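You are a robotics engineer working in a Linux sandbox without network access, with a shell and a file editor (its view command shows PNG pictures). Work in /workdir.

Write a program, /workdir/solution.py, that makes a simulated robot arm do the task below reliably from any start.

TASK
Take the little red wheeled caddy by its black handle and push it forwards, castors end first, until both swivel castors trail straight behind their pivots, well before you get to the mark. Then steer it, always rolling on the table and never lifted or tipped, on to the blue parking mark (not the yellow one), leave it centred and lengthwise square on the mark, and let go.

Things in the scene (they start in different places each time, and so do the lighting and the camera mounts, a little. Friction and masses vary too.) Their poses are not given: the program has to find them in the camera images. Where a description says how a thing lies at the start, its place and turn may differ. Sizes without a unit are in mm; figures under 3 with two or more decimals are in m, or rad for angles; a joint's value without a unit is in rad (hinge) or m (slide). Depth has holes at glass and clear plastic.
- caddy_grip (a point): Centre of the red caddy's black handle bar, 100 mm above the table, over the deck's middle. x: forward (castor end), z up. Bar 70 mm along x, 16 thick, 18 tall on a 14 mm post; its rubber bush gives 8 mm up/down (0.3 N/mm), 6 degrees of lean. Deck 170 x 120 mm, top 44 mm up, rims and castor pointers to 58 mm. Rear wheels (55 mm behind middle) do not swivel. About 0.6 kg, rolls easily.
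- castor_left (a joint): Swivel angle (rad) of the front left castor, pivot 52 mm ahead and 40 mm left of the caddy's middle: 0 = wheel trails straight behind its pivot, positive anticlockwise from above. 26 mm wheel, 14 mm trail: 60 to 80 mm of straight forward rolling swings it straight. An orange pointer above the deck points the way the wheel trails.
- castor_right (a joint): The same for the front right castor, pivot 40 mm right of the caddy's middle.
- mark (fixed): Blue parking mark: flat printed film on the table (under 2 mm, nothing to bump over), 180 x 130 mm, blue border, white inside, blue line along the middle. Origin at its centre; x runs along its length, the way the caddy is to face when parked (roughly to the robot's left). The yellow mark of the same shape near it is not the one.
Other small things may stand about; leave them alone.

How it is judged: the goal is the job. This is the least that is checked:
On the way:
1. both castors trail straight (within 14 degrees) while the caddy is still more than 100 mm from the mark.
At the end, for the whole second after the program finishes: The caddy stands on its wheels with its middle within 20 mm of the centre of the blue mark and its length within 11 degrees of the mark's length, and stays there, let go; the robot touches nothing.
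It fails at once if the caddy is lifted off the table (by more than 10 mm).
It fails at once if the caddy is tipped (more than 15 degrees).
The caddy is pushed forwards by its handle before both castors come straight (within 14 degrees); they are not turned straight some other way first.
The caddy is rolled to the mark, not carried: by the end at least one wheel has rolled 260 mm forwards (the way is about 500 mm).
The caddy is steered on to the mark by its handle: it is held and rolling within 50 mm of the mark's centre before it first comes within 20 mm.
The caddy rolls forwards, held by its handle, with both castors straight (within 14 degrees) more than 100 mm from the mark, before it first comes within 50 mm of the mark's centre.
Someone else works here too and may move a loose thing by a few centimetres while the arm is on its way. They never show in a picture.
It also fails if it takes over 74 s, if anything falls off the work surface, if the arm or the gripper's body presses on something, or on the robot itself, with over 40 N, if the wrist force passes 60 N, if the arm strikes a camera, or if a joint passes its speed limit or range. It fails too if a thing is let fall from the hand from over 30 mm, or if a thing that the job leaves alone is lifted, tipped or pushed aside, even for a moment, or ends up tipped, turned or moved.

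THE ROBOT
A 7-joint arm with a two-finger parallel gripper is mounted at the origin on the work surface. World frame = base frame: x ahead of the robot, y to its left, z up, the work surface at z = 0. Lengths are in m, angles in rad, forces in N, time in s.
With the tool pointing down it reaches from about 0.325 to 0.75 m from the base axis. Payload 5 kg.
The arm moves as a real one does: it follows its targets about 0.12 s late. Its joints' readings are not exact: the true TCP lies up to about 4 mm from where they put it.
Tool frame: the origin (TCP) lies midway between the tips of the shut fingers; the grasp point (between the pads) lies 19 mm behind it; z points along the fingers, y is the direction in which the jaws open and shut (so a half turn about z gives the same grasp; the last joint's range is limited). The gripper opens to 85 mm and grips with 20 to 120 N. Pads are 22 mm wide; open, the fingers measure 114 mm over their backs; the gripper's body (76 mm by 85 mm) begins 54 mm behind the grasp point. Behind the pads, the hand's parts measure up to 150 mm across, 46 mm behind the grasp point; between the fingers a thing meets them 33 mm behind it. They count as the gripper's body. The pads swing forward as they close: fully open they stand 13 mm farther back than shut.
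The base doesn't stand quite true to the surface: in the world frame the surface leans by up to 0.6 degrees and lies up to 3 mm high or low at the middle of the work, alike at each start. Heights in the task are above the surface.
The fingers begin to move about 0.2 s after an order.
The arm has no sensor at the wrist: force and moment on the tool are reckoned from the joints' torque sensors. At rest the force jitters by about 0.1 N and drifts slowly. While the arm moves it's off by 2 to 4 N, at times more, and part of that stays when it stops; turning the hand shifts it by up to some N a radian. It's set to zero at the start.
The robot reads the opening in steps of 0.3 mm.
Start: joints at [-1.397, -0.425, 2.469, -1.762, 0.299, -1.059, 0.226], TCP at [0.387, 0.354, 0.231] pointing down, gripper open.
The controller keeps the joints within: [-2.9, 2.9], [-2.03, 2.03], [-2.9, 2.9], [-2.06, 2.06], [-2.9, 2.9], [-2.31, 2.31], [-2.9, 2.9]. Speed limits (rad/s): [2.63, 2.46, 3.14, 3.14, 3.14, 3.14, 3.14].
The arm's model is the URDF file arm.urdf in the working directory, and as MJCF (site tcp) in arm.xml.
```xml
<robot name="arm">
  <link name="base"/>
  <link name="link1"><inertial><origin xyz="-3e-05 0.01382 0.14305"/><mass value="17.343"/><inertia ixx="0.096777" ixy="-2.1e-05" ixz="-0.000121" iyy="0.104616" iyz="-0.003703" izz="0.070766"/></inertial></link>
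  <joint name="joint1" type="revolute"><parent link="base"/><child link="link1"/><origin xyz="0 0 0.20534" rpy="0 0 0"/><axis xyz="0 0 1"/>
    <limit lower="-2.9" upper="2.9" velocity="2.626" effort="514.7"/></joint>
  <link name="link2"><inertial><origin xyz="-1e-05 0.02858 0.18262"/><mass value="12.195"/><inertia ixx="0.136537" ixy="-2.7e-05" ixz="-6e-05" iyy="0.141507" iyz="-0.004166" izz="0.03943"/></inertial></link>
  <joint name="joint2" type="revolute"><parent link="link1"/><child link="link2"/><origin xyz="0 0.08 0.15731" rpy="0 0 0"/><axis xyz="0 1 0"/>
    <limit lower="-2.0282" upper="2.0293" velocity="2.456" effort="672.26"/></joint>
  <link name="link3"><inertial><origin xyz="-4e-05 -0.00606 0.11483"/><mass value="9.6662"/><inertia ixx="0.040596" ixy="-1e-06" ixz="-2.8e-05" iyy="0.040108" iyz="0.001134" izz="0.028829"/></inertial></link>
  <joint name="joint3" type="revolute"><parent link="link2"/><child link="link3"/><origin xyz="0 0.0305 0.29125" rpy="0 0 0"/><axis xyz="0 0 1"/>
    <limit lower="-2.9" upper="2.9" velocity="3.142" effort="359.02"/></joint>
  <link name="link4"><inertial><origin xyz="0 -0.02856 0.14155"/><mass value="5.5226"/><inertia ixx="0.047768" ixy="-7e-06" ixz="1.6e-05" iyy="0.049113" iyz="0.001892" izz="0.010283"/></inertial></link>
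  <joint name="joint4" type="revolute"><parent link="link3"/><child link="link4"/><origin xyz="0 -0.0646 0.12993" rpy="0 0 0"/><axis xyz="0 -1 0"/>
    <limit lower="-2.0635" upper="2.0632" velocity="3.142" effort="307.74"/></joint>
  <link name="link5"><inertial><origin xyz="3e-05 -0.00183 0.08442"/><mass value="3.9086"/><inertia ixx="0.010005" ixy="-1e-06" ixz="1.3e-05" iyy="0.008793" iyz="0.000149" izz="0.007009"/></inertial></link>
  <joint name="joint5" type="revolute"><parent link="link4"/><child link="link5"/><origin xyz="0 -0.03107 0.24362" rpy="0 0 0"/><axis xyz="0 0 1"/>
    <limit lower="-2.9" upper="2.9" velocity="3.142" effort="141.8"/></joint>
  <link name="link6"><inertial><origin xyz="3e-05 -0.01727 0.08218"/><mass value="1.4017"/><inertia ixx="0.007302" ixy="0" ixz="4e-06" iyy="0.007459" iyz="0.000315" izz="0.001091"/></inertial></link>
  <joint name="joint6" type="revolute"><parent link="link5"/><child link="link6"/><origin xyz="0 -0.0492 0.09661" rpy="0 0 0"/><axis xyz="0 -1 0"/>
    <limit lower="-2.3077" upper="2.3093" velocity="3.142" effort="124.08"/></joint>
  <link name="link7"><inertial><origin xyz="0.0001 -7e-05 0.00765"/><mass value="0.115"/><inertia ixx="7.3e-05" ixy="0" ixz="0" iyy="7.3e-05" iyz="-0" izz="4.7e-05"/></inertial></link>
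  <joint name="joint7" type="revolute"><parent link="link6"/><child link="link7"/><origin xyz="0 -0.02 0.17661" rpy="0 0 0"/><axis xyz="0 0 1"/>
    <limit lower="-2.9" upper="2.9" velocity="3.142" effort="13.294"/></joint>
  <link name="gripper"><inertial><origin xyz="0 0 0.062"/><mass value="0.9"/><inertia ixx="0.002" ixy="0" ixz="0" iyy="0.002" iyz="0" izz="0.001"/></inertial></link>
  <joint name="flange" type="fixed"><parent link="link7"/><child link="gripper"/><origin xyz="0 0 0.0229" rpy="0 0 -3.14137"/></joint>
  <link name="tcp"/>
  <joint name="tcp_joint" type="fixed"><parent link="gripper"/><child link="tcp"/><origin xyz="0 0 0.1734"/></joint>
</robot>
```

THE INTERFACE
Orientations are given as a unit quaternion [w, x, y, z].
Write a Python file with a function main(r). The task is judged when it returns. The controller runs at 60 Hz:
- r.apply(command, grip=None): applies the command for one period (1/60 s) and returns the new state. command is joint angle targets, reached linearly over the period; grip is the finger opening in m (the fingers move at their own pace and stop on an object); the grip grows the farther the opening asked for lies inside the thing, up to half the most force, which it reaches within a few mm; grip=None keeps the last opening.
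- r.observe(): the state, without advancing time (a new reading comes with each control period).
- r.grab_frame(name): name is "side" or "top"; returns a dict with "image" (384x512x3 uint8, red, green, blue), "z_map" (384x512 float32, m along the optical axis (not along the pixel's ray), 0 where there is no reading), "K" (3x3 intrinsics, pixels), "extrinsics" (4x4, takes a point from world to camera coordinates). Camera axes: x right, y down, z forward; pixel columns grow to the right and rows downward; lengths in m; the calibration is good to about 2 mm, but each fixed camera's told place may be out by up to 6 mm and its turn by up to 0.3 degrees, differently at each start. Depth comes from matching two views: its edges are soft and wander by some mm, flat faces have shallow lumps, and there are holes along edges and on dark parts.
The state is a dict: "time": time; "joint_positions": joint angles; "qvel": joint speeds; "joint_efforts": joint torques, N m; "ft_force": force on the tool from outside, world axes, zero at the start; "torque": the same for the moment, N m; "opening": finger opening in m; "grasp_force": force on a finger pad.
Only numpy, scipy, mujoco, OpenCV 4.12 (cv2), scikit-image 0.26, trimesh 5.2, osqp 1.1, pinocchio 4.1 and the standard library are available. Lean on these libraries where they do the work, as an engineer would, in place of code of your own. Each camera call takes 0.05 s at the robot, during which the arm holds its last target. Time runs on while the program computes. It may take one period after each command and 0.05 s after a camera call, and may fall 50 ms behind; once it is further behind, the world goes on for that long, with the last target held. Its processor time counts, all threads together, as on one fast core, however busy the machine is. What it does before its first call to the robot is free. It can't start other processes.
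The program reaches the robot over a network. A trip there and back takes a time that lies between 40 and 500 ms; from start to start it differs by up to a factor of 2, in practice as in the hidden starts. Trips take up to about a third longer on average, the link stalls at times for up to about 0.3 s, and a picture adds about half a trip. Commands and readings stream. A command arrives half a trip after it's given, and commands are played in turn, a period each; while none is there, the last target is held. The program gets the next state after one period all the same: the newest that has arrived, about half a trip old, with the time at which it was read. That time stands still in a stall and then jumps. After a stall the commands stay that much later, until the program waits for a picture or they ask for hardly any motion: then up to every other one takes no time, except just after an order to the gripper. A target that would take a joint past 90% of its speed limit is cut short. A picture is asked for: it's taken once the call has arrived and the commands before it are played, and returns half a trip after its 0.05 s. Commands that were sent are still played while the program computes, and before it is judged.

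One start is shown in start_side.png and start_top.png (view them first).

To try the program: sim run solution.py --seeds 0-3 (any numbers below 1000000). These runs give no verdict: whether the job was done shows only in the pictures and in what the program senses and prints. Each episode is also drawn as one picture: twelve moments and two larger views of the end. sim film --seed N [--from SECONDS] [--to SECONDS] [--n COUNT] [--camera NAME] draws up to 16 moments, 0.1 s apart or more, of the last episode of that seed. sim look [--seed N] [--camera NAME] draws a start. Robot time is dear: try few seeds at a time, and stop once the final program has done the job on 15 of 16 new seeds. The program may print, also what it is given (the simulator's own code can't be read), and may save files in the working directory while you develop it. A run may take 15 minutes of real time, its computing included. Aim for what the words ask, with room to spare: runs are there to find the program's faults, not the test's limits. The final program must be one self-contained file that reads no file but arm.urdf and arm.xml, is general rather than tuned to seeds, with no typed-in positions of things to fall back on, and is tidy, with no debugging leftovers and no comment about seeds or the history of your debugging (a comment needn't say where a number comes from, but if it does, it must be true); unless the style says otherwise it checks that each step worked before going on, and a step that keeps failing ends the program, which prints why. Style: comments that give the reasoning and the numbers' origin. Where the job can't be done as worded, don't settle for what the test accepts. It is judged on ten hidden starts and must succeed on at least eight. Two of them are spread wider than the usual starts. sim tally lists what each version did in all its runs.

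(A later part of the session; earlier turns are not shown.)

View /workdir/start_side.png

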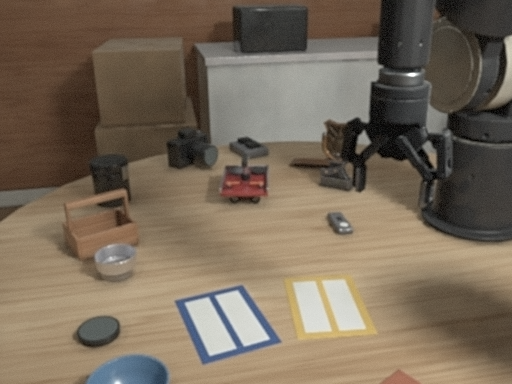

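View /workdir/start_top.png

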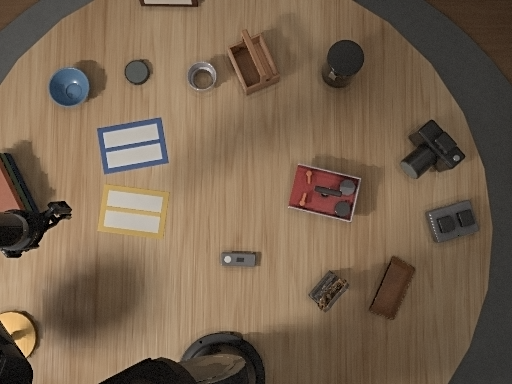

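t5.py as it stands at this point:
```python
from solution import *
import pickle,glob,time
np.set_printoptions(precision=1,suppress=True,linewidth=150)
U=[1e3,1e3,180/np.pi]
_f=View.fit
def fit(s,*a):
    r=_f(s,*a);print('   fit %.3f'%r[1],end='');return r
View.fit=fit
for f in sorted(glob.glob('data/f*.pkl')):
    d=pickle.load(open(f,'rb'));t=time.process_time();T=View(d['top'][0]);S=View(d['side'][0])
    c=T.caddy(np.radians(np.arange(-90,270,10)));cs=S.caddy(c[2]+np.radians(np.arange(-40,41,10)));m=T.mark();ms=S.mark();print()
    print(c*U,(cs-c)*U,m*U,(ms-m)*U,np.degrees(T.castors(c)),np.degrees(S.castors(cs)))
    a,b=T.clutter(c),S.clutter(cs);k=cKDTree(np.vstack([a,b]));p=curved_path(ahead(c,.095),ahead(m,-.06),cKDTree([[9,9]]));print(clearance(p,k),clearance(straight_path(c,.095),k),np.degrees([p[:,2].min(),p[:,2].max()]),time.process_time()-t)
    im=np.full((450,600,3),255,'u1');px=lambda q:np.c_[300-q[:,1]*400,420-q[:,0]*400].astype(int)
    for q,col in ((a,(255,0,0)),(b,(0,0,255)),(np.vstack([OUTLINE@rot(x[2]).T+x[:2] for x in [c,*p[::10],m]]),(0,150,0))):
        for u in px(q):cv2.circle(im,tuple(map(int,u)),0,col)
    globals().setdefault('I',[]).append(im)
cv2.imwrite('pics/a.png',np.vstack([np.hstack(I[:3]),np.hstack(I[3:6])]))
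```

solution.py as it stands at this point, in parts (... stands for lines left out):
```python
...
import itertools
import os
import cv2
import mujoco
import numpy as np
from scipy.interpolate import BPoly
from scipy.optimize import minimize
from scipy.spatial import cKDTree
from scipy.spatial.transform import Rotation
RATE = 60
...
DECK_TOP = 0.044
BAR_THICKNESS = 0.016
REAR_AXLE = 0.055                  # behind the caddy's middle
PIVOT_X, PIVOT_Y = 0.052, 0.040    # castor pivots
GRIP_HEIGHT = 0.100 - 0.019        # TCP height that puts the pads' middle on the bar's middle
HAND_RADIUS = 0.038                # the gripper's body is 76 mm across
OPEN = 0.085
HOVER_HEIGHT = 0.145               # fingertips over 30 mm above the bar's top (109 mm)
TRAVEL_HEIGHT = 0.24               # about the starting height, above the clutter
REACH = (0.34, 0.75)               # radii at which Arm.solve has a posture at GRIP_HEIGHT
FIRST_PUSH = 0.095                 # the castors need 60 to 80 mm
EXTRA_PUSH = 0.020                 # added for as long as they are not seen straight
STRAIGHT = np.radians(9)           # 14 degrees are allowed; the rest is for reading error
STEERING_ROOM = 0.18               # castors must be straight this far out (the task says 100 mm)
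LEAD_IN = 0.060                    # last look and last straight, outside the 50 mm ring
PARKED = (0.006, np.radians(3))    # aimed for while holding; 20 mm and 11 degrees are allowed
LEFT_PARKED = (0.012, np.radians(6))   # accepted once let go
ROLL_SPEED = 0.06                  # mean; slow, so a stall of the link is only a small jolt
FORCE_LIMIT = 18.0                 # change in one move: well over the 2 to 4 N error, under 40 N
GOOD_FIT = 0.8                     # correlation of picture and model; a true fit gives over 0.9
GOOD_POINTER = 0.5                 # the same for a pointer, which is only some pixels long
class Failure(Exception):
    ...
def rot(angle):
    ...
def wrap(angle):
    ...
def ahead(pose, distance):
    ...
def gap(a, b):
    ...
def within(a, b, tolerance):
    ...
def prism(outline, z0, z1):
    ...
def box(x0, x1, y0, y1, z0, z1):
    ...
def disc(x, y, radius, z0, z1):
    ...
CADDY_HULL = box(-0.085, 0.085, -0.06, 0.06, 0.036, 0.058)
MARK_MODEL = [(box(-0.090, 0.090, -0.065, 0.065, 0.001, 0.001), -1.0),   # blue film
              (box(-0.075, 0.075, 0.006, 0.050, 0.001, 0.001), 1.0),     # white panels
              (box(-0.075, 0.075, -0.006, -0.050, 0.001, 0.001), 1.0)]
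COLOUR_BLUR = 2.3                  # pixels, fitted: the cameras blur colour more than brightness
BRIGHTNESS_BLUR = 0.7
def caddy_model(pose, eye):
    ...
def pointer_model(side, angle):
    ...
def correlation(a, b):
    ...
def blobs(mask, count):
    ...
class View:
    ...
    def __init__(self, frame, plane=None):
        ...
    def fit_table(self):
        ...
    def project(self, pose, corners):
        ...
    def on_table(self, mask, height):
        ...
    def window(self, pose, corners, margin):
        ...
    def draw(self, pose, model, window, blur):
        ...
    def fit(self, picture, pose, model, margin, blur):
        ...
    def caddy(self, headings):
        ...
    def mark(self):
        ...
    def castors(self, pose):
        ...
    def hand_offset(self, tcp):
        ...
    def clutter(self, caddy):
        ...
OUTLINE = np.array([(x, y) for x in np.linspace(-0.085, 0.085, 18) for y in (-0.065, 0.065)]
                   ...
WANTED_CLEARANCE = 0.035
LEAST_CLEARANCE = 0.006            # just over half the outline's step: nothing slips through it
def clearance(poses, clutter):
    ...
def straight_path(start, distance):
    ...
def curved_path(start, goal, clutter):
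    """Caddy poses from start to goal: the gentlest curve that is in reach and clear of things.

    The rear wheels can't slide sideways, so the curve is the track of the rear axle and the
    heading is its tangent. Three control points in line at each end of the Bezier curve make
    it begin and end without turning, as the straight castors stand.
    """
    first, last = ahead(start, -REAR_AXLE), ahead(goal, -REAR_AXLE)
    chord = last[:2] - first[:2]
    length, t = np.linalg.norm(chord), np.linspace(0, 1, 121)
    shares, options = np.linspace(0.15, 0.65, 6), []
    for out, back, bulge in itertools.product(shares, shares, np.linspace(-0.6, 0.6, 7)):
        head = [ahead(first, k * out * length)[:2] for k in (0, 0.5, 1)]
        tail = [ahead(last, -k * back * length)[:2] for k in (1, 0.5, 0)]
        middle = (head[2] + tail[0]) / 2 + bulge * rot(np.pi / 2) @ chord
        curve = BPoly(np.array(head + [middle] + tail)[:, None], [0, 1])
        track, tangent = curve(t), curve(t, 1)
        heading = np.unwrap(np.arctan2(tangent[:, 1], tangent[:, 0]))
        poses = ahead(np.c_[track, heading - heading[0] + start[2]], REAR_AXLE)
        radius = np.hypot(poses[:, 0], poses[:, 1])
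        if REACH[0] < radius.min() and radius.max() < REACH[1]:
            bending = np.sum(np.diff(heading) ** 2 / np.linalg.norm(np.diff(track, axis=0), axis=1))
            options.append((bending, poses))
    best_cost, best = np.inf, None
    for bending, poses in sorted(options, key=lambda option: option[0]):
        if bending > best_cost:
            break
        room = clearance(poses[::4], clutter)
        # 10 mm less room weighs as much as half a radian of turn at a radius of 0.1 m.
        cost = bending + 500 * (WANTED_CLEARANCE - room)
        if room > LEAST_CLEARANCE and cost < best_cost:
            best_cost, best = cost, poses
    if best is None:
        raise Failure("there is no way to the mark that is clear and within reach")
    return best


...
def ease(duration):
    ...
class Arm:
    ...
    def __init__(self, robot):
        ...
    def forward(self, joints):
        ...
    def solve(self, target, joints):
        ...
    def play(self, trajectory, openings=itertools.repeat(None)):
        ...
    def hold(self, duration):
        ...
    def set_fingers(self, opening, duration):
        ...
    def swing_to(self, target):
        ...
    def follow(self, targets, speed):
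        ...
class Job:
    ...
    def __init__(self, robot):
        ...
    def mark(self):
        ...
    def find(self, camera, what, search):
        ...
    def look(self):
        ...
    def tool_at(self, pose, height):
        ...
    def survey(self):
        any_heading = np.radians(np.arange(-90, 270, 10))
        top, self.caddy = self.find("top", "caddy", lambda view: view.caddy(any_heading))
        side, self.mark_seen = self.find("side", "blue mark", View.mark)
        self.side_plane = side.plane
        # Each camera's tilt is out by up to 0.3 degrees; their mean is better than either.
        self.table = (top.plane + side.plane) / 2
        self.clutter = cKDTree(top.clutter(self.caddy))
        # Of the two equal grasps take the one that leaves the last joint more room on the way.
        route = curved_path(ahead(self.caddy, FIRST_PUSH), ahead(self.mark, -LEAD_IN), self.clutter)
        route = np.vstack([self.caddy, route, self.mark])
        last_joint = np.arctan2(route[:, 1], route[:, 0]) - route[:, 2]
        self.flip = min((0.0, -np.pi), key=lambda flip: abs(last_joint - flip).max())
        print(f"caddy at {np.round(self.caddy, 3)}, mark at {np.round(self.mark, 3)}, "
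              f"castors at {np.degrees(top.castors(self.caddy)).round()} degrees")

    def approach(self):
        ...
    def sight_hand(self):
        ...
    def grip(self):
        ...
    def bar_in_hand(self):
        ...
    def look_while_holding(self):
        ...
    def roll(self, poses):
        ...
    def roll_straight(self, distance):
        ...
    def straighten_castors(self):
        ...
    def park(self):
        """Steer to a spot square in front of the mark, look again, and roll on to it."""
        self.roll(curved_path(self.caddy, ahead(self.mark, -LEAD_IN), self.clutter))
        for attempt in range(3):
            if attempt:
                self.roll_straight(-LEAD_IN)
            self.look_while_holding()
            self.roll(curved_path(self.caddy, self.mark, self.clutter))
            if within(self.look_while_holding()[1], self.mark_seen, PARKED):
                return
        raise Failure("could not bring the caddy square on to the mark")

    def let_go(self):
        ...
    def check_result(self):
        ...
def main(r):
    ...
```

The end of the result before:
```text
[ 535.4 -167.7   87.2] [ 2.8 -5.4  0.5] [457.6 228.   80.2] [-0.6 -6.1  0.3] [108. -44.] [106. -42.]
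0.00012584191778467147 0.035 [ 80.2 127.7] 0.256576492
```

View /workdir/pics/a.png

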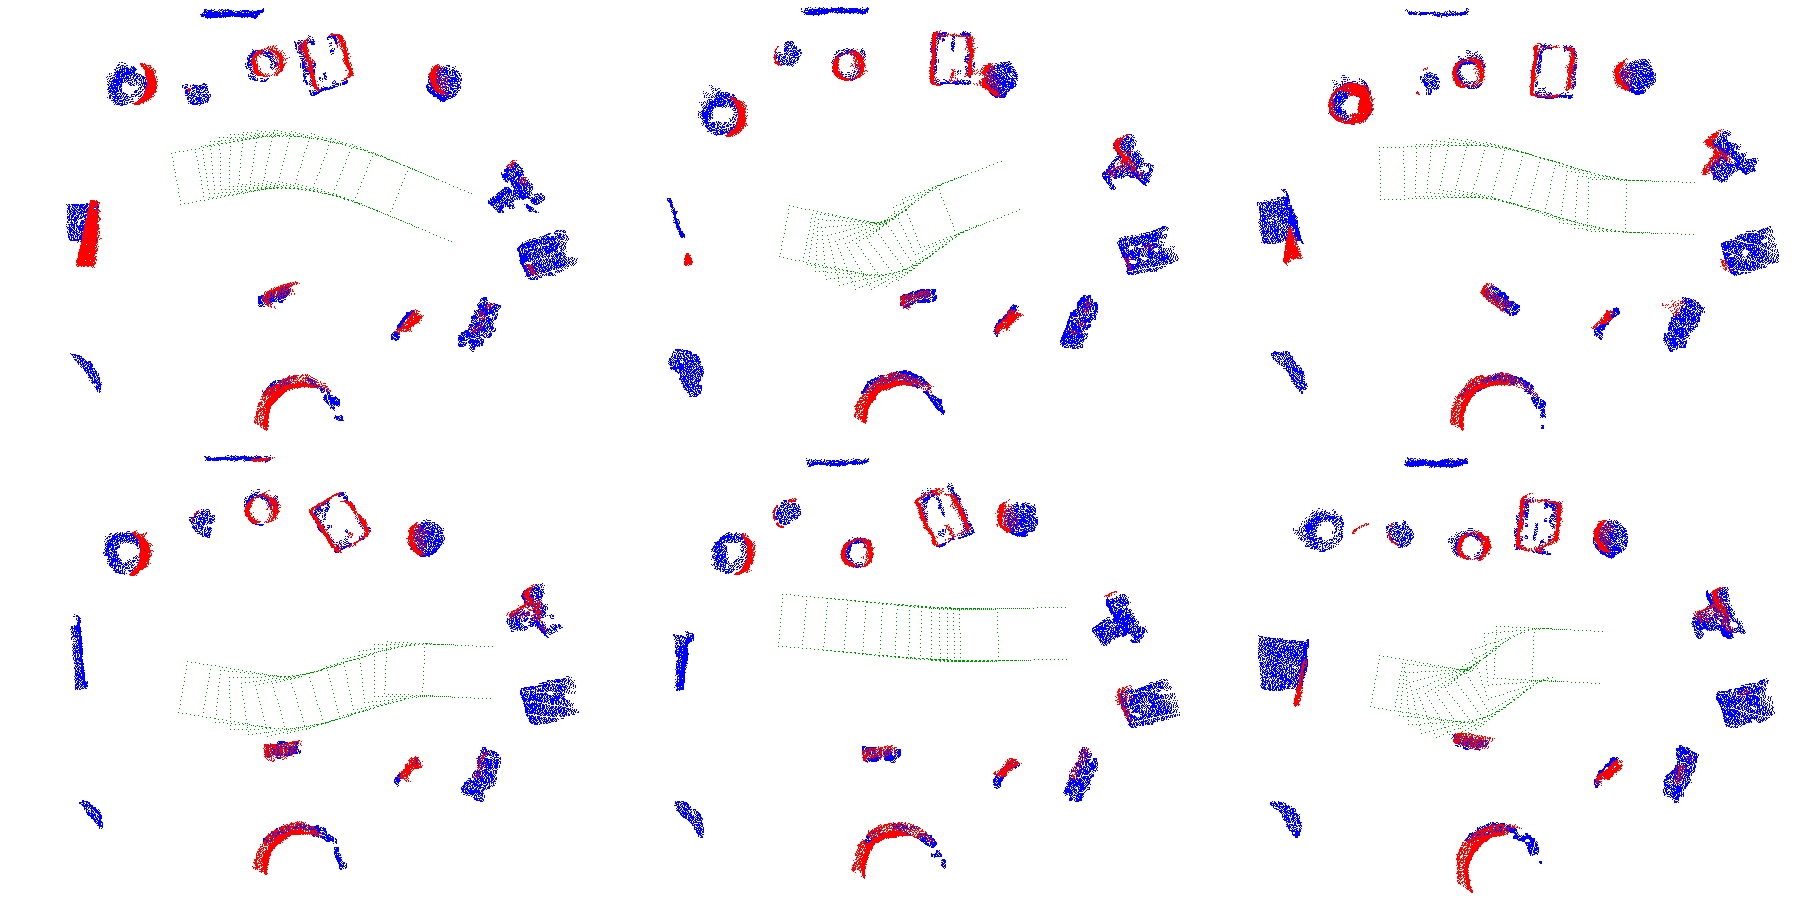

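```bash
cd /workdir; python3 - <<'E'
s=open('solution.py').read()
s=s.replace("LEAD_IN = 0.060                    # last look and last straight, outside the 50 mm ring","LAST_STRETCH = 0.080               # the last look is taken this far out, with room to correct")
s=s.replace("""        route = curved_path(ahead(self.caddy, FIRST_PUSH), ahead(self.mark, -LEAD_IN), self.clutter)
        route = np.vstack([self.caddy, route, self.mark])
""","""        route = np.vstack([self.caddy, curved_path(ahead(self.caddy, FIRST_PUSH), self.mark, self.clutter)])
""")
a=s.index('        """Steer to a spot square');b=s.index('        raise Failure("could not bring')
s=s[:a]+'''        """Steer most of the way, look again, and roll on to the mark. Back off if it is missed."""
        route = curved_path(self.caddy, self.mark, self.clutter)
        self.roll(route[np.linalg.norm(route[:, :2] - self.mark[:2], axis=1) > LAST_STRETCH])
        for _ in range(3):
            self.look_while_holding()
            route = curved_path(self.caddy, self.mark, self.clutter)
            self.roll(route)
            if within(self.look_while_holding()[1], self.mark_seen, PARKED):
                return
            self.roll(route[::-1])
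'''+s[b:]
s=s.replace("np.linspace(0.15, 0.65, 6), []","(0.06, 0.12, 0.2, 0.3, 0.4, 0.5, 0.65), []").replace("np.linspace(-0.6, 0.6, 7)","np.linspace(-0.6, 0.6, 9)")
open('solution.py','w').write(s)
E
sed -i 's/ahead(m,-.06),cKDTree(\[\[9,9\]\]))/m,k)/' t5.py; OMP_NUM_THREADS=1 python3 t5.py | grep -v fit
cat > mk.sh <<'E'
#!/bin/bash
# development wrapper: solution + logging + an independent top-camera check after the job
cat solution.py > dev.py; cat >> dev.py <<'F'

import pickle,time
_main=main
class Rec:
    def __init__(s,r): s.r=r;s.log=[];s.frames=[]
    def observe(s): return s.r.observe()
    def apply(s,q,g=None):
        st=s.r.apply(q,g);s.log.append((q,g,st));return st
    def grab_frame(s,n):
        f=s.r.grab_frame(n);s.frames.append((n,s.r.observe(),f));return f
def main(r):
    np.set_printoptions(precision=3,suppress=True,linewidth=150);U=np.array([1e3,1e3,57.3])
    R=Rec(r);J=[];l=Job.look
    def look(s):
        J[:]=[s];v,p=l(s);st=r.observe();print(' t%.1f'%st['time'],'seen',(p*U).round(1),'-exp',((p+s.offset-s.caddy)*U).round(1),'off',(s.offset*U).round(1),'F',st['ft_force'].round(1),'op %.1f %.0f'%(st['opening']*1e3,st['grasp_force']));return v,p
    Job.look=look;ro=Job.roll
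    def roll(s,P): print('  roll clearance %.3f heading'%clearance(P,s.clutter),np.degrees([P[:,2].min(),P[:,2].max()]).round());ro(s,P)
    Job.roll=roll
    _main(R);print('END t',r.observe()['time'])
    if J and not J[0].holding:
        j=J[0];j.arm.follow(j.arm.target+(0,0,.09,0),.2);j.arm.follow(np.r_[.45,-.3,.25,np.pi/2+j.flip-.3*np.sign(j.flip+1)*1],.35);j.arm.hold(.3)
        T=View(R.grab_frame('top'));c=T.caddy(np.radians(np.arange(40,140,10)));m=View(R.frames[0][2],T.plane).mark()
        if c is not None and m is not None: print('TOPCHECK',(np.r_[rot(-m[2])@(c-m)[:2],c[2]-m[2]]*U).round(1))
    pickle.dump((R.log,R.frames),open('data/r%d.pkl'%int(time.time()*1000%1e9),'wb'))
F
E
chmod +x mk.sh; ./mk.sh; sim run dev.py --seeds 0-1
```

View /workdir/pics/a.png

```text
[ 538.4 -325.9   67.3] [ 4.5 -9.5 -0.6] [618.  225.6 100.3] [  6.  -11.6  -0.1] [ 108. -102.] [100. -92.]
0.035 0.035 [ 67.3 100.3] 0.31630493499999995
[ 555.3 -196.9  111. ] [-2.7  3.2  0.7] [454.6 205.1  78.6] [-5.8 -0.8  0.3] [ 42. -66.] [ 42. -66.]
0.035 0.035 [ 78.6 118.3] 0.3104463970000001
[ 531.7 -400.1   88.1] [ 0.4 17.4  0.3] [618.1 214.5  91.6] [-0.2  9.5  0.2] [ 96. -68.] [ 82. -58.]
0.035 0.02711400588804963 [76.9 91.6] 0.3072939829999999
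[ 496.9 -394.5   87.3] [1.2 1.6 1.7] [443.4 208.2  80.5] [-2.  -1.9  0.2] [102. -92.] [ 94. -82.]
0.035 0.035 [ 80.5 102.3] 0.3189871339999999
[ 589.9 -330.1   91.6] [ 4.2 11.5  1.1] [617.1 213.7  84.9] [-0.5  4.5  0.3] [122. -46.] [112. -42.]
0.035 0.035 [84.9 91.6] 0.30297113899999983
[ 535.4 -167.7   87.2] [ 2.8 -5.4  0.5] [457.6 228.   80.2] [-0.6 -6.1  0.3] [108. -44.] [106. -42.]
0.035 0.035 [ 80.2 114.9] 0.3408693719999998
seed 0: ran (33.32 s, 1.14 s of it while the program computed)
  peaks (forces smoothed over 0.04 s; joint_speed as a share of its limit): {'wrist_N': 1.83, 'joint_speed': 0.41}
  printed:
    caddy at [ 0.555 -0.197  1.936], mark at [0.449 0.205 1.378], castors at [ 42. -64.] degrees
     t7.6 seen [ 552.9 -193.   112.7] -exp [-4.7  8.4  1.8] off [-2.2  4.5  0. ] F [ 2.5 -6.3 -1.9] op 85.4 0
     t8.7 seen [ 552.3 -193.6  112.1] -exp [-0.5 -0.5 -0.6] off [-2.2  4.5  0. ] F [ 2.2 -7.6  0.3] op 85.4 0
     t10.6 seen [ 552.6 -192.6  112.4] -exp [-0.2  0.4 -0.3] off [-2.2  4.5  0. ] F [ 2.8 -6.6 -0.9] op 85.4 0
     t13.7 seen [ 553.7 -192.5  113.1] -exp [0.8 0.6 0.5] off [-2.2  4.5  0. ] F [ 2.9 -6.5 -1.1] op 15.0 58
      roll clearance 0.035 heading [113. 113.]
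     t16.4 seen [ 516.9 -105.8  112.8] -exp [-0.2 -1.  -0.3] off [-3.   3.9 -0.5] F [ 2.1 -5.2 -0.7] op 15.0 58
    castors at [-2. -4.] degrees, 318 mm from the mark
      roll clearance 0.035 heading [100. 119.]
     t21.8 seen [427.5 120.2 100.9] -exp [-1.3 -4.2  0.3] off [-2.8  4.9 -0.1] F [ 2.5 -6.3 -0.4] op 15.0 58
      roll clearance 0.035 heading [ 79. 100.]
     t24.6 seen [446.5 206.   77.9] -exp [-2.3  1.3 -1.1] off [-1.5  9.1 -0.4] F [ 0.7 -9.6 -0.9] op 15.0 59
     t28.4 seen [446.7 206.1  78.2] -exp [0.2 0.1 0.3] off [0.8 7.7 0.7] F [ 0.2 -8.6 -1.1] op 85.1 0
    parked 2.6 mm and 0.7 degrees from the mark
    END t 28.4167
    TOPCHECK [-0.3  3.1 -1.1]
seed 1: ran (34.47 s, 1.05 s of it while the program computed)
  peaks (forces smoothed over 0.04 s; joint_speed as a share of its limit): {'wrist_N': 2.31, 'joint_speed': 0.38}
  printed:
    caddy at [ 0.538 -0.326  1.182], mark at [0.624 0.214 1.751], castors at [ 108. -102.] degrees
     t7.1 seen [ 542.6 -334.9   66.2] -exp [ 1.9  0.1 -1.5] off [-2.2  9.   0. ] F [-0.6  2.5  0.6] op 85.4 0
     t8.1 seen [ 542.4 -336.4   66.6] -exp [-0.2 -1.5  0.4] off [-2.2  9.   0. ] F [2.5 1.8 1.6] op 85.4 0
     t9.9 seen [ 542.6 -335.    66.2] -exp [ 0.  -0.1  0. ] off [-2.2  9.   0. ] F [0.9 2.6 1.1] op 85.4 0
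     t12.9 seen [ 540.4 -335.3   67.2] -exp [-2.3 -0.4  1. ] off [-2.2  9.   0. ] F [1.8 1.7 0.6] op 15.3 58
      roll clearance 0.035 heading [66. 66.]
     t15.5 seen [ 578.1 -247.5   66. ] -exp [-0.6  0.9 -1.2] off [ 0.   9.4 -1. ] F [-0.3  0.4  0.7] op 15.3 58
    castors at [6. 6.] degrees, 464 mm from the mark
      roll clearance 0.035 heading [66. 92.]
     t23.2 seen [645.6 131.3  94. ] -exp [ 5.2 -2.4  2.5] off [0.6 8.5 0.2] F [1.9 4.1 1.4] op 15.3 58
      roll clearance 0.035 heading [ 92. 104.]
     t25.9 seen [626.1 215.6 100.9] -exp [2.2 1.2 0.6] off [-4.6 10.9 -2.3] F [ 2.2  4.1 -0.4] op 15.3 59
     t29.6 seen [624.8 214.6 100. ] -exp [-1.3 -1.  -0.9] off [-6.7  9.7 -2.9] F [ 2.   4.6 -0.4] op 85.1 0
    parked 0.9 mm and 0.3 degrees from the mark
    END t 29.6167
    TOPCHECK [ 1.7 -0.  -0.9]
seed 0 drawn, picture: /workdir/pics/film_9_0.png
seed 1 drawn, picture: /workdir/pics/film_9_1.png
2 run
```

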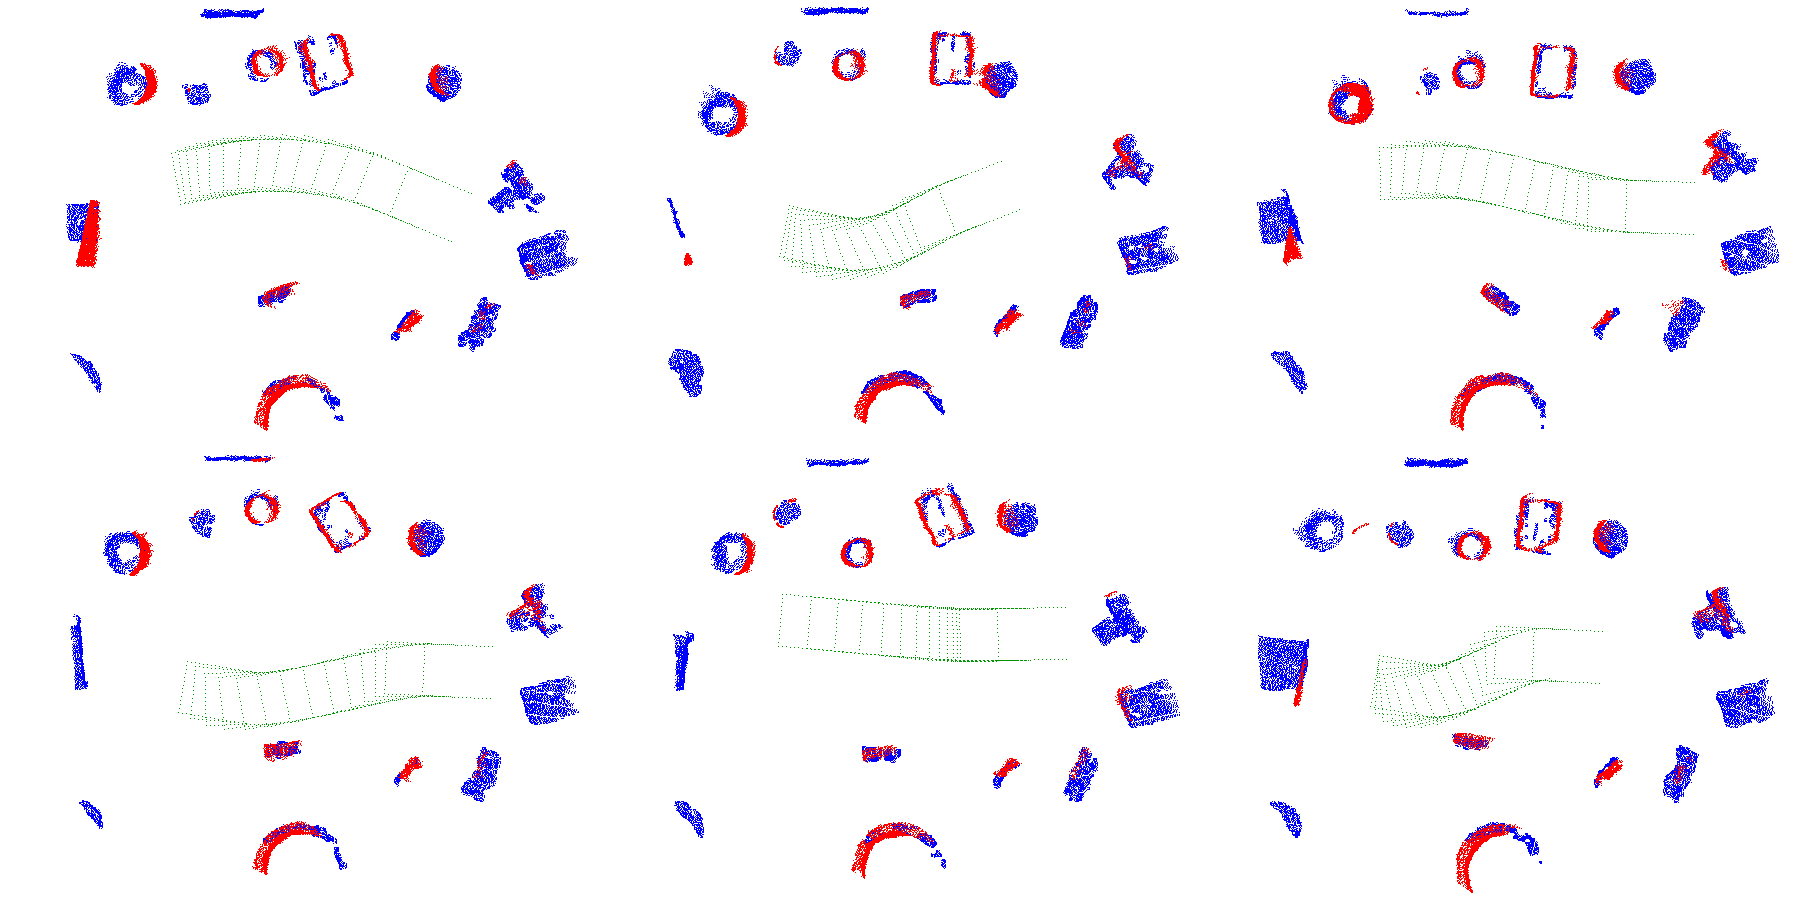

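View /workdir/pics/film_9_1.png

```bash
cd /workdir; cat > t6.py <<'E'
from solution import *
import pickle,glob,sys
np.set_printoptions(precision=1,suppress=True,linewidth=150)
_f=View.fit;sc=[]
def fit(s,*a):
    r=_f(s,*a);sc.append(r[1]);return r
View.fit=fit;rows=[]
for f in sorted(glob.glob('data/r*.pkl'))[-int(sys.argv[1]):]:
    log,fr=pickle.load(open(f,'rb'));pl=View(fr[1][2]).plane;row=[];S=[]
    for n,st,x in [y for y in fr if y[0]=='side' and y[1]['opening']<.02]:
        v=View(x,pl);p=v.caddy(np.radians(np.arange(40,141,10)));S.append(sc[-1]*100);u=v.project(p,np.array([[0,0,.05]]))[0].astype(int)
        im=cv2.resize(x['image'][u[1]-40:u[1]+40,u[0]-50:u[0]+50,::-1],None,fx=4,fy=4,interpolation=cv2.INTER_CUBIC);a=v.castors(p)
        cv2.putText(im,str(np.degrees(a).round()),(5,20),0,.7,(255,255,255),2);row.append(im)
    print(np.array(S));rows.append(np.hstack((row+[row[0]*0]*4)[:4]))
cv2.imwrite('pics/a.png',np.vstack(rows))
E
OMP_NUM_THREADS=1 python3 t6.py 2
```

View /workdir/pics/a.png

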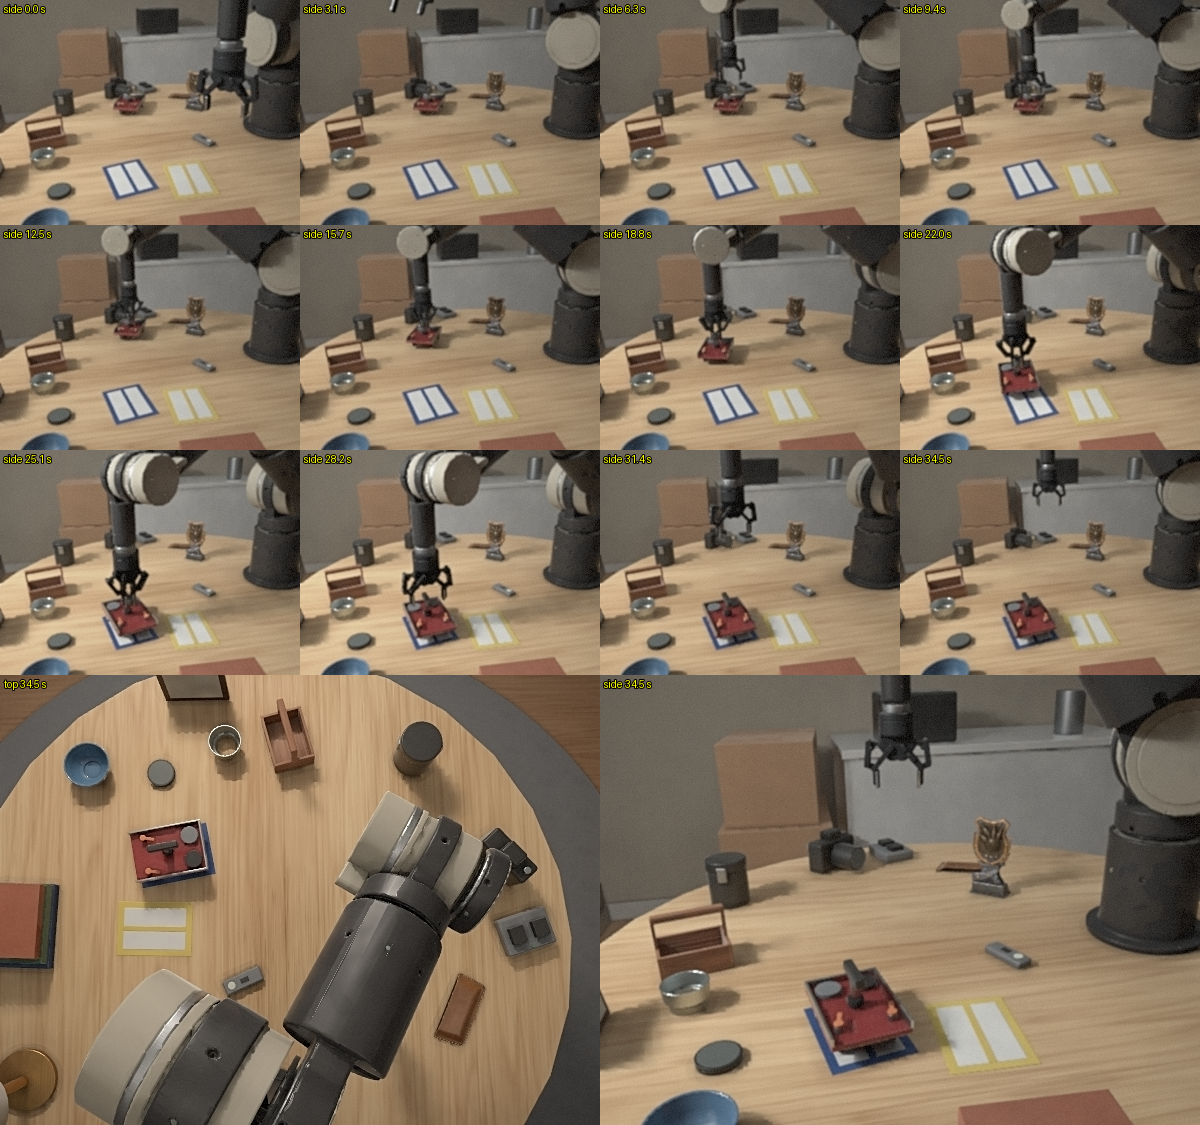

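```text
[97.1 97.3 95.6 96. ]
[97.  96.7 94.3 93.5]
```

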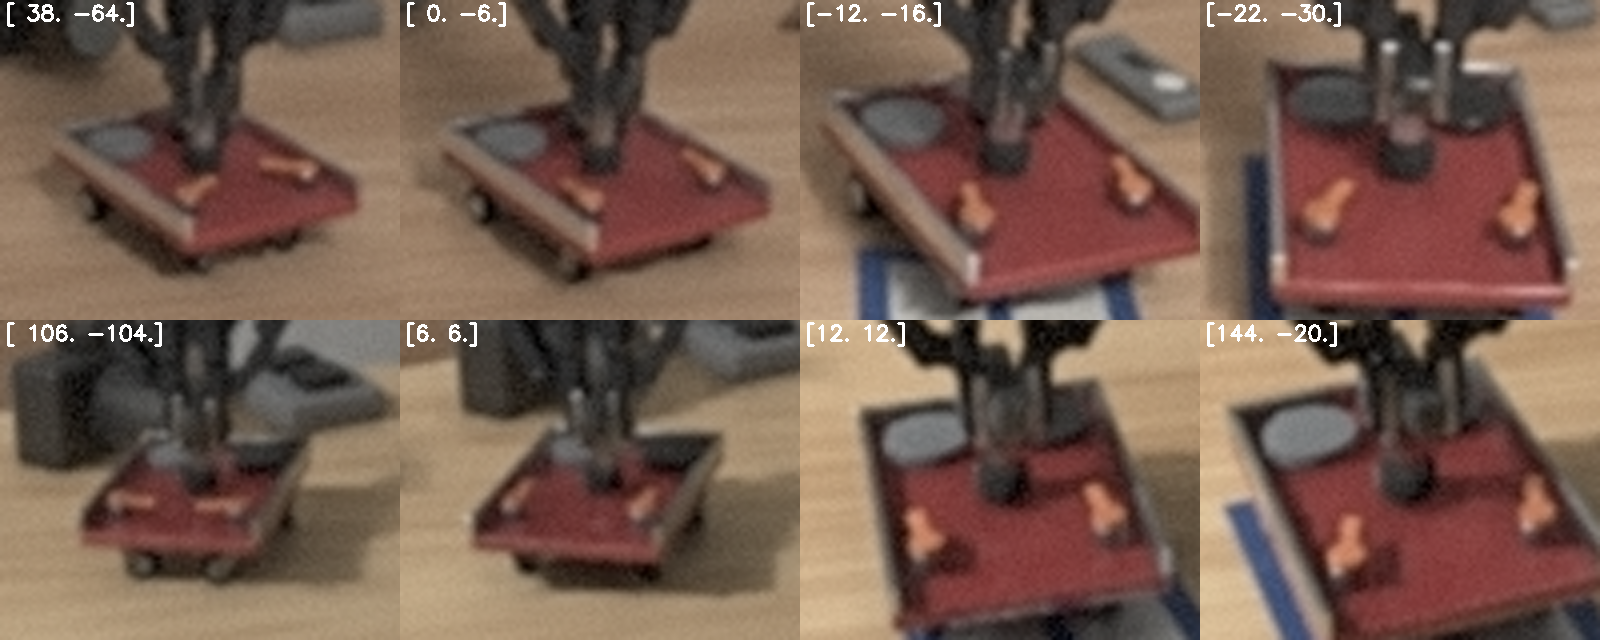

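```bash
cd /workdir; sim run dev.py --seeds 4-7
```

```text
seed 4: ran (34.25 s, 1.18 s of it while the program computed)
  peaks (forces smoothed over 0.04 s; joint_speed as a share of its limit): {'wrist_N': 2.3, 'joint_speed': 0.4}
  printed:
    caddy at [ 0.536 -0.168  1.521], mark at [0.457 0.222 1.405], castors at [108. -44.] degrees
     t7.9 seen [ 538.1 -173.7   87.7] -exp [2.9 3.9 0.6] off [ 0.4 10.   0. ] F [ 4.4 -1.7  1.7] op 85.4 0
     t9.1 seen [ 538.1 -173.7   87.7] -exp [-0.  0. -0.] off [ 0.4 10.   0. ] F [ 4.3 -2.2 -0. ] op 85.4 0
     t11.0 seen [ 538.2 -173.6   87.7] -exp [0.  0.1 0. ] off [ 0.4 10.   0. ] F [2.6 1.4 0.2] op 85.4 0
     t14.1 seen [ 538.6 -173.7   87.6] -exp [ 0.5 -0.  -0.1] off [ 0.4 10.   0. ] F [1.6 1.8 0.9] op 15.0 58
      roll clearance 0.035 heading [88. 88.]
     t16.9 seen [542.3 -78.6  87.9] -exp [-0.1  0.3  0.2] off [-0.1 10.   0.1] F [ 0.8 -1.4  0.5] op 15.0 58
    castors at [-2. -2.] degrees, 312 mm from the mark
      roll clearance 0.035 heading [ 88. 116.]
     t22.3 seen [444.7 138.5 115.3] -exp [ 3.1 -2.7 -0.5] off [ 0.   9.8 -0.2] F [3.  0.1 2. ] op 15.0 58
      roll clearance 0.035 heading [ 81. 116.]
     t25.4 seen [452.7 222.5  81. ] -exp [-4.3  0.8  0.5] off [-3.1 12.5  0.3] F [ 1.6  0.6 -0.2] op 15.0 58
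     t29.2 seen [452.6 222.4  81.2] -exp [-0.1 -0.1  0.2] off [ 1.2 11.6 -0.2] F [ 2.6  1.9 -0.7] op 85.1 0
    parked 4.4 mm and 0.6 degrees from the mark
    END t 29.25
    TOPCHECK [-0.5  4.4  0.2]
seed 5: ran (35.16 s, 1.23 s of it while the program computed)
  peaks (forces smoothed over 0.04 s; joint_speed as a share of its limit): {'wrist_N': 1.67, 'joint_speed': 0.38}
  printed:
    caddy at [ 0.59  -0.33   1.596], mark at [0.617 0.218 1.486], castors at [122. -48.] degrees
     t7.1 seen [ 594.5 -317.9   92.9] -exp [ 2.5 13.5  1.4] off [-1.8  1.4  0. ] F [ 4.3 -2.9  0.5] op 85.4 0
     t8.2 seen [ 594.1 -318.2   92.6] -exp [-0.4 -0.3 -0.3] off [-1.8  1.4  0. ] F [ 2.3 -3.3 -0.3] op 85.4 0
     t10.1 seen [ 594.  -317.5   92.1] -exp [-0.5  0.4 -0.7] off [-1.8  1.4  0. ] F [ 4.7 -3.   0.4] op 85.4 0
     t13.1 seen [ 594.8 -317.8   93.5] -exp [0.3 0.1 0.7] off [-1.8  1.4  0. ] F [ 5.  -2.9  0.2] op 15.0 58
      roll clearance 0.035 heading [93. 93.]
     t15.7 seen [ 589.9 -222.8   94. ] -exp [-0.2  0.1  0.5] off [-2.2  1.2 -0.7] F [ 2.1 -3.   0.1] op 15.0 58
    castors at [10.  2.] degrees, 442 mm from the mark
      roll clearance 0.035 heading [93. 93.]
     t17.1 seen [ 588.6 -203.5   93.2] -exp [-0.3 -0.7 -0.8] off [-2.   1.2 -1.2] F [ 2.1 -3.2  2. ] op 15.0 58
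    castors at [6. 4.] degrees, 423 mm from the mark
      roll clearance 0.035 heading [85. 93.]
     t24.0 seen [606.2 133.   84.8] -exp [-3.  -4.5 -0.6] off [-1.6  1.9 -0.4] F [ 2.2 -4.9  0.2] op 15.0 58
      roll clearance 0.035 heading [82. 85.]
     t26.6 seen [616.6 217.2  85.4] -exp [-0.1 -0.9  0.2] off [1.4 6.3 0.2] F [ 3.4 -3.9  0.3] op 15.0 58
     t30.3 seen [616.6 216.5  85.2] -exp [ 0.  -0.8 -0.1] off [ 1.5  7.3 -0. ] F [ 2.8 -4.4  1.2] op 85.1 0
    parked 1.7 mm and 0.1 degrees from the mark
    END t 30.2917
    TOPCHECK [-3.8  0.3 -0.3]
seed 6: ran (36.2 s, 1.07 s of it while the program computed)
  peaks (forces smoothed over 0.04 s; joint_speed as a share of its limit): {'wrist_N': 1.99, 'joint_speed': 0.41}
  printed:
    caddy at [ 0.571 -0.318  1.383], mark at [0.445 0.218 1.521], castors at [126. -58.] degrees
     t7.5 seen [ 570.9 -304.    78.3] -exp [ 2.4  8.  -1. ] off [ 3.  -5.7  0. ] F [-1.  -4.1 -0.4] op 85.4 0
     t8.8 seen [ 570.6 -304.1   78. ] -exp [-0.3 -0.1 -0.3] off [ 3.  -5.7  0. ] F [-1.8 -4.5  0.3] op 85.4 0
     t10.7 seen [ 570.8 -303.5   77.8] -exp [-0.1  0.4 -0.5] off [ 3.  -5.7  0. ] F [-2.3 -5.8  1.4] op 85.4 0
     t13.8 seen [ 571.3 -304.1   77.8] -exp [ 0.4 -0.1 -0.5] off [ 3.  -5.7  0. ] F [-2.4 -6.2  1.7] op 15.0 59
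      roll clearance 0.035 heading [78. 78.]
     t16.5 seen [ 590.2 -212.6   77.4] -exp [-0.4 -1.5 -0.4] off [ 2.6 -5.6  0.5] F [-3.1 -6.2  0.3] op 15.0 59
    castors at [-2. -4.] degrees, 455 mm from the mark
      roll clearance 0.035 heading [ 78. 118.]
     t24.5 seen [441.6 133.4 108.1] -exp [ 6.1 -4.5  1.3] off [ 3.  -4.1  0.8] F [ 0.7 -6.8  0.2] op 15.0 59
      roll clearance 0.035 heading [ 87. 108.]
     t27.3 seen [443.6 218.5  87.7] -exp [-1.7  0.3  0.5] off [-3.   0.4 -0.5] F [-2.  -6.4  1.5] op 15.0 59
     t31.3 seen [442.7 218.1  87.1] -exp [-0.9 -0.5 -0.6] off [-1.4  0.2 -1. ] F [-1.5 -4.7  1.4] op 85.1 0
    parked 2.6 mm and 0.0 degrees from the mark
    END t 31.2667
    TOPCHECK [-0.9  2.7  0.1]
seed 7: ran (37.93 s, 1.14 s of it while the program computed)
  peaks (forces smoothed over 0.04 s; joint_speed as a share of its limit): {'wrist_N': 1.87, 'joint_speed': 0.38}
  printed:
    caddy at [ 0.481 -0.381  1.475], mark at [0.625 0.257 1.464], castors at [ 80. -86.] degrees
     t7.8 seen [ 482.7 -380.9   85.9] -exp [ 0.6 15.3  1.4] off [-1.6 14.9  0. ] F [-2.3 -2.3  2.1] op 85.4 0
     t9.0 seen [ 482.8 -380.9   86. ] -exp [ 0.1 -0.   0.1] off [-1.6 14.9  0. ] F [-2.3 -2.  -0.4] op 85.4 0
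     t11.0 seen [ 482.9 -380.1   86. ] -exp [0.2 0.8 0.1] off [-1.6 14.9  0. ] F [-1.4 -1.8  0.4] op 85.4 0
     t14.2 seen [ 483.2 -381.4   86.3] -exp [ 0.5 -0.5  0.4] off [-1.6 14.9  0. ] F [-0.6 -2.3  0.6] op 15.3 58
      roll clearance 0.035 heading [86. 86.]
     t16.9 seen [ 490.  -286.6   86.5] -exp [-0.1 -0.   0.1] off [-2.1 15.4 -0.4] F [-1.7 -3.1 -0.1] op 15.3 58
    castors at [-4. -4.] degrees, 560 mm from the mark
      roll clearance 0.035 heading [73. 86.]
     t26.2 seen [614.1 178.2  77.5] -exp [-3.3  1.2  0. ] off [-2.  15.4 -0.6] F [-3.7 -3.1  1.6] op 15.3 59
      roll clearance 0.035 heading [76. 83.]
     t28.9 seen [626.3 256.9  83.6] -exp [ 1.4 -0.  -0.3] off [ 1.3 14.2 -0.6] F [-3.1 -1.8  0.7] op 15.3 59
     t32.7 seen [626.  256.3  82.8] -exp [-0.4 -0.6 -0.8] off [-0.1 14.3 -0.3] F [-3.4 -1.   0.3] op 85.1 0
    parked 1.2 mm and 1.1 degrees from the mark
    END t 32.7417
    TOPCHECK [-1.2  0.2 -0.9]
seed 4 drawn, picture: /workdir/pics/film_13_4.png
seed 5 drawn, picture: /workdir/pics/film_13_5.png
seed 6 drawn, picture: /workdir/pics/film_13_6.png
seed 7 drawn, picture: /workdir/pics/film_13_7.png
4 run
```

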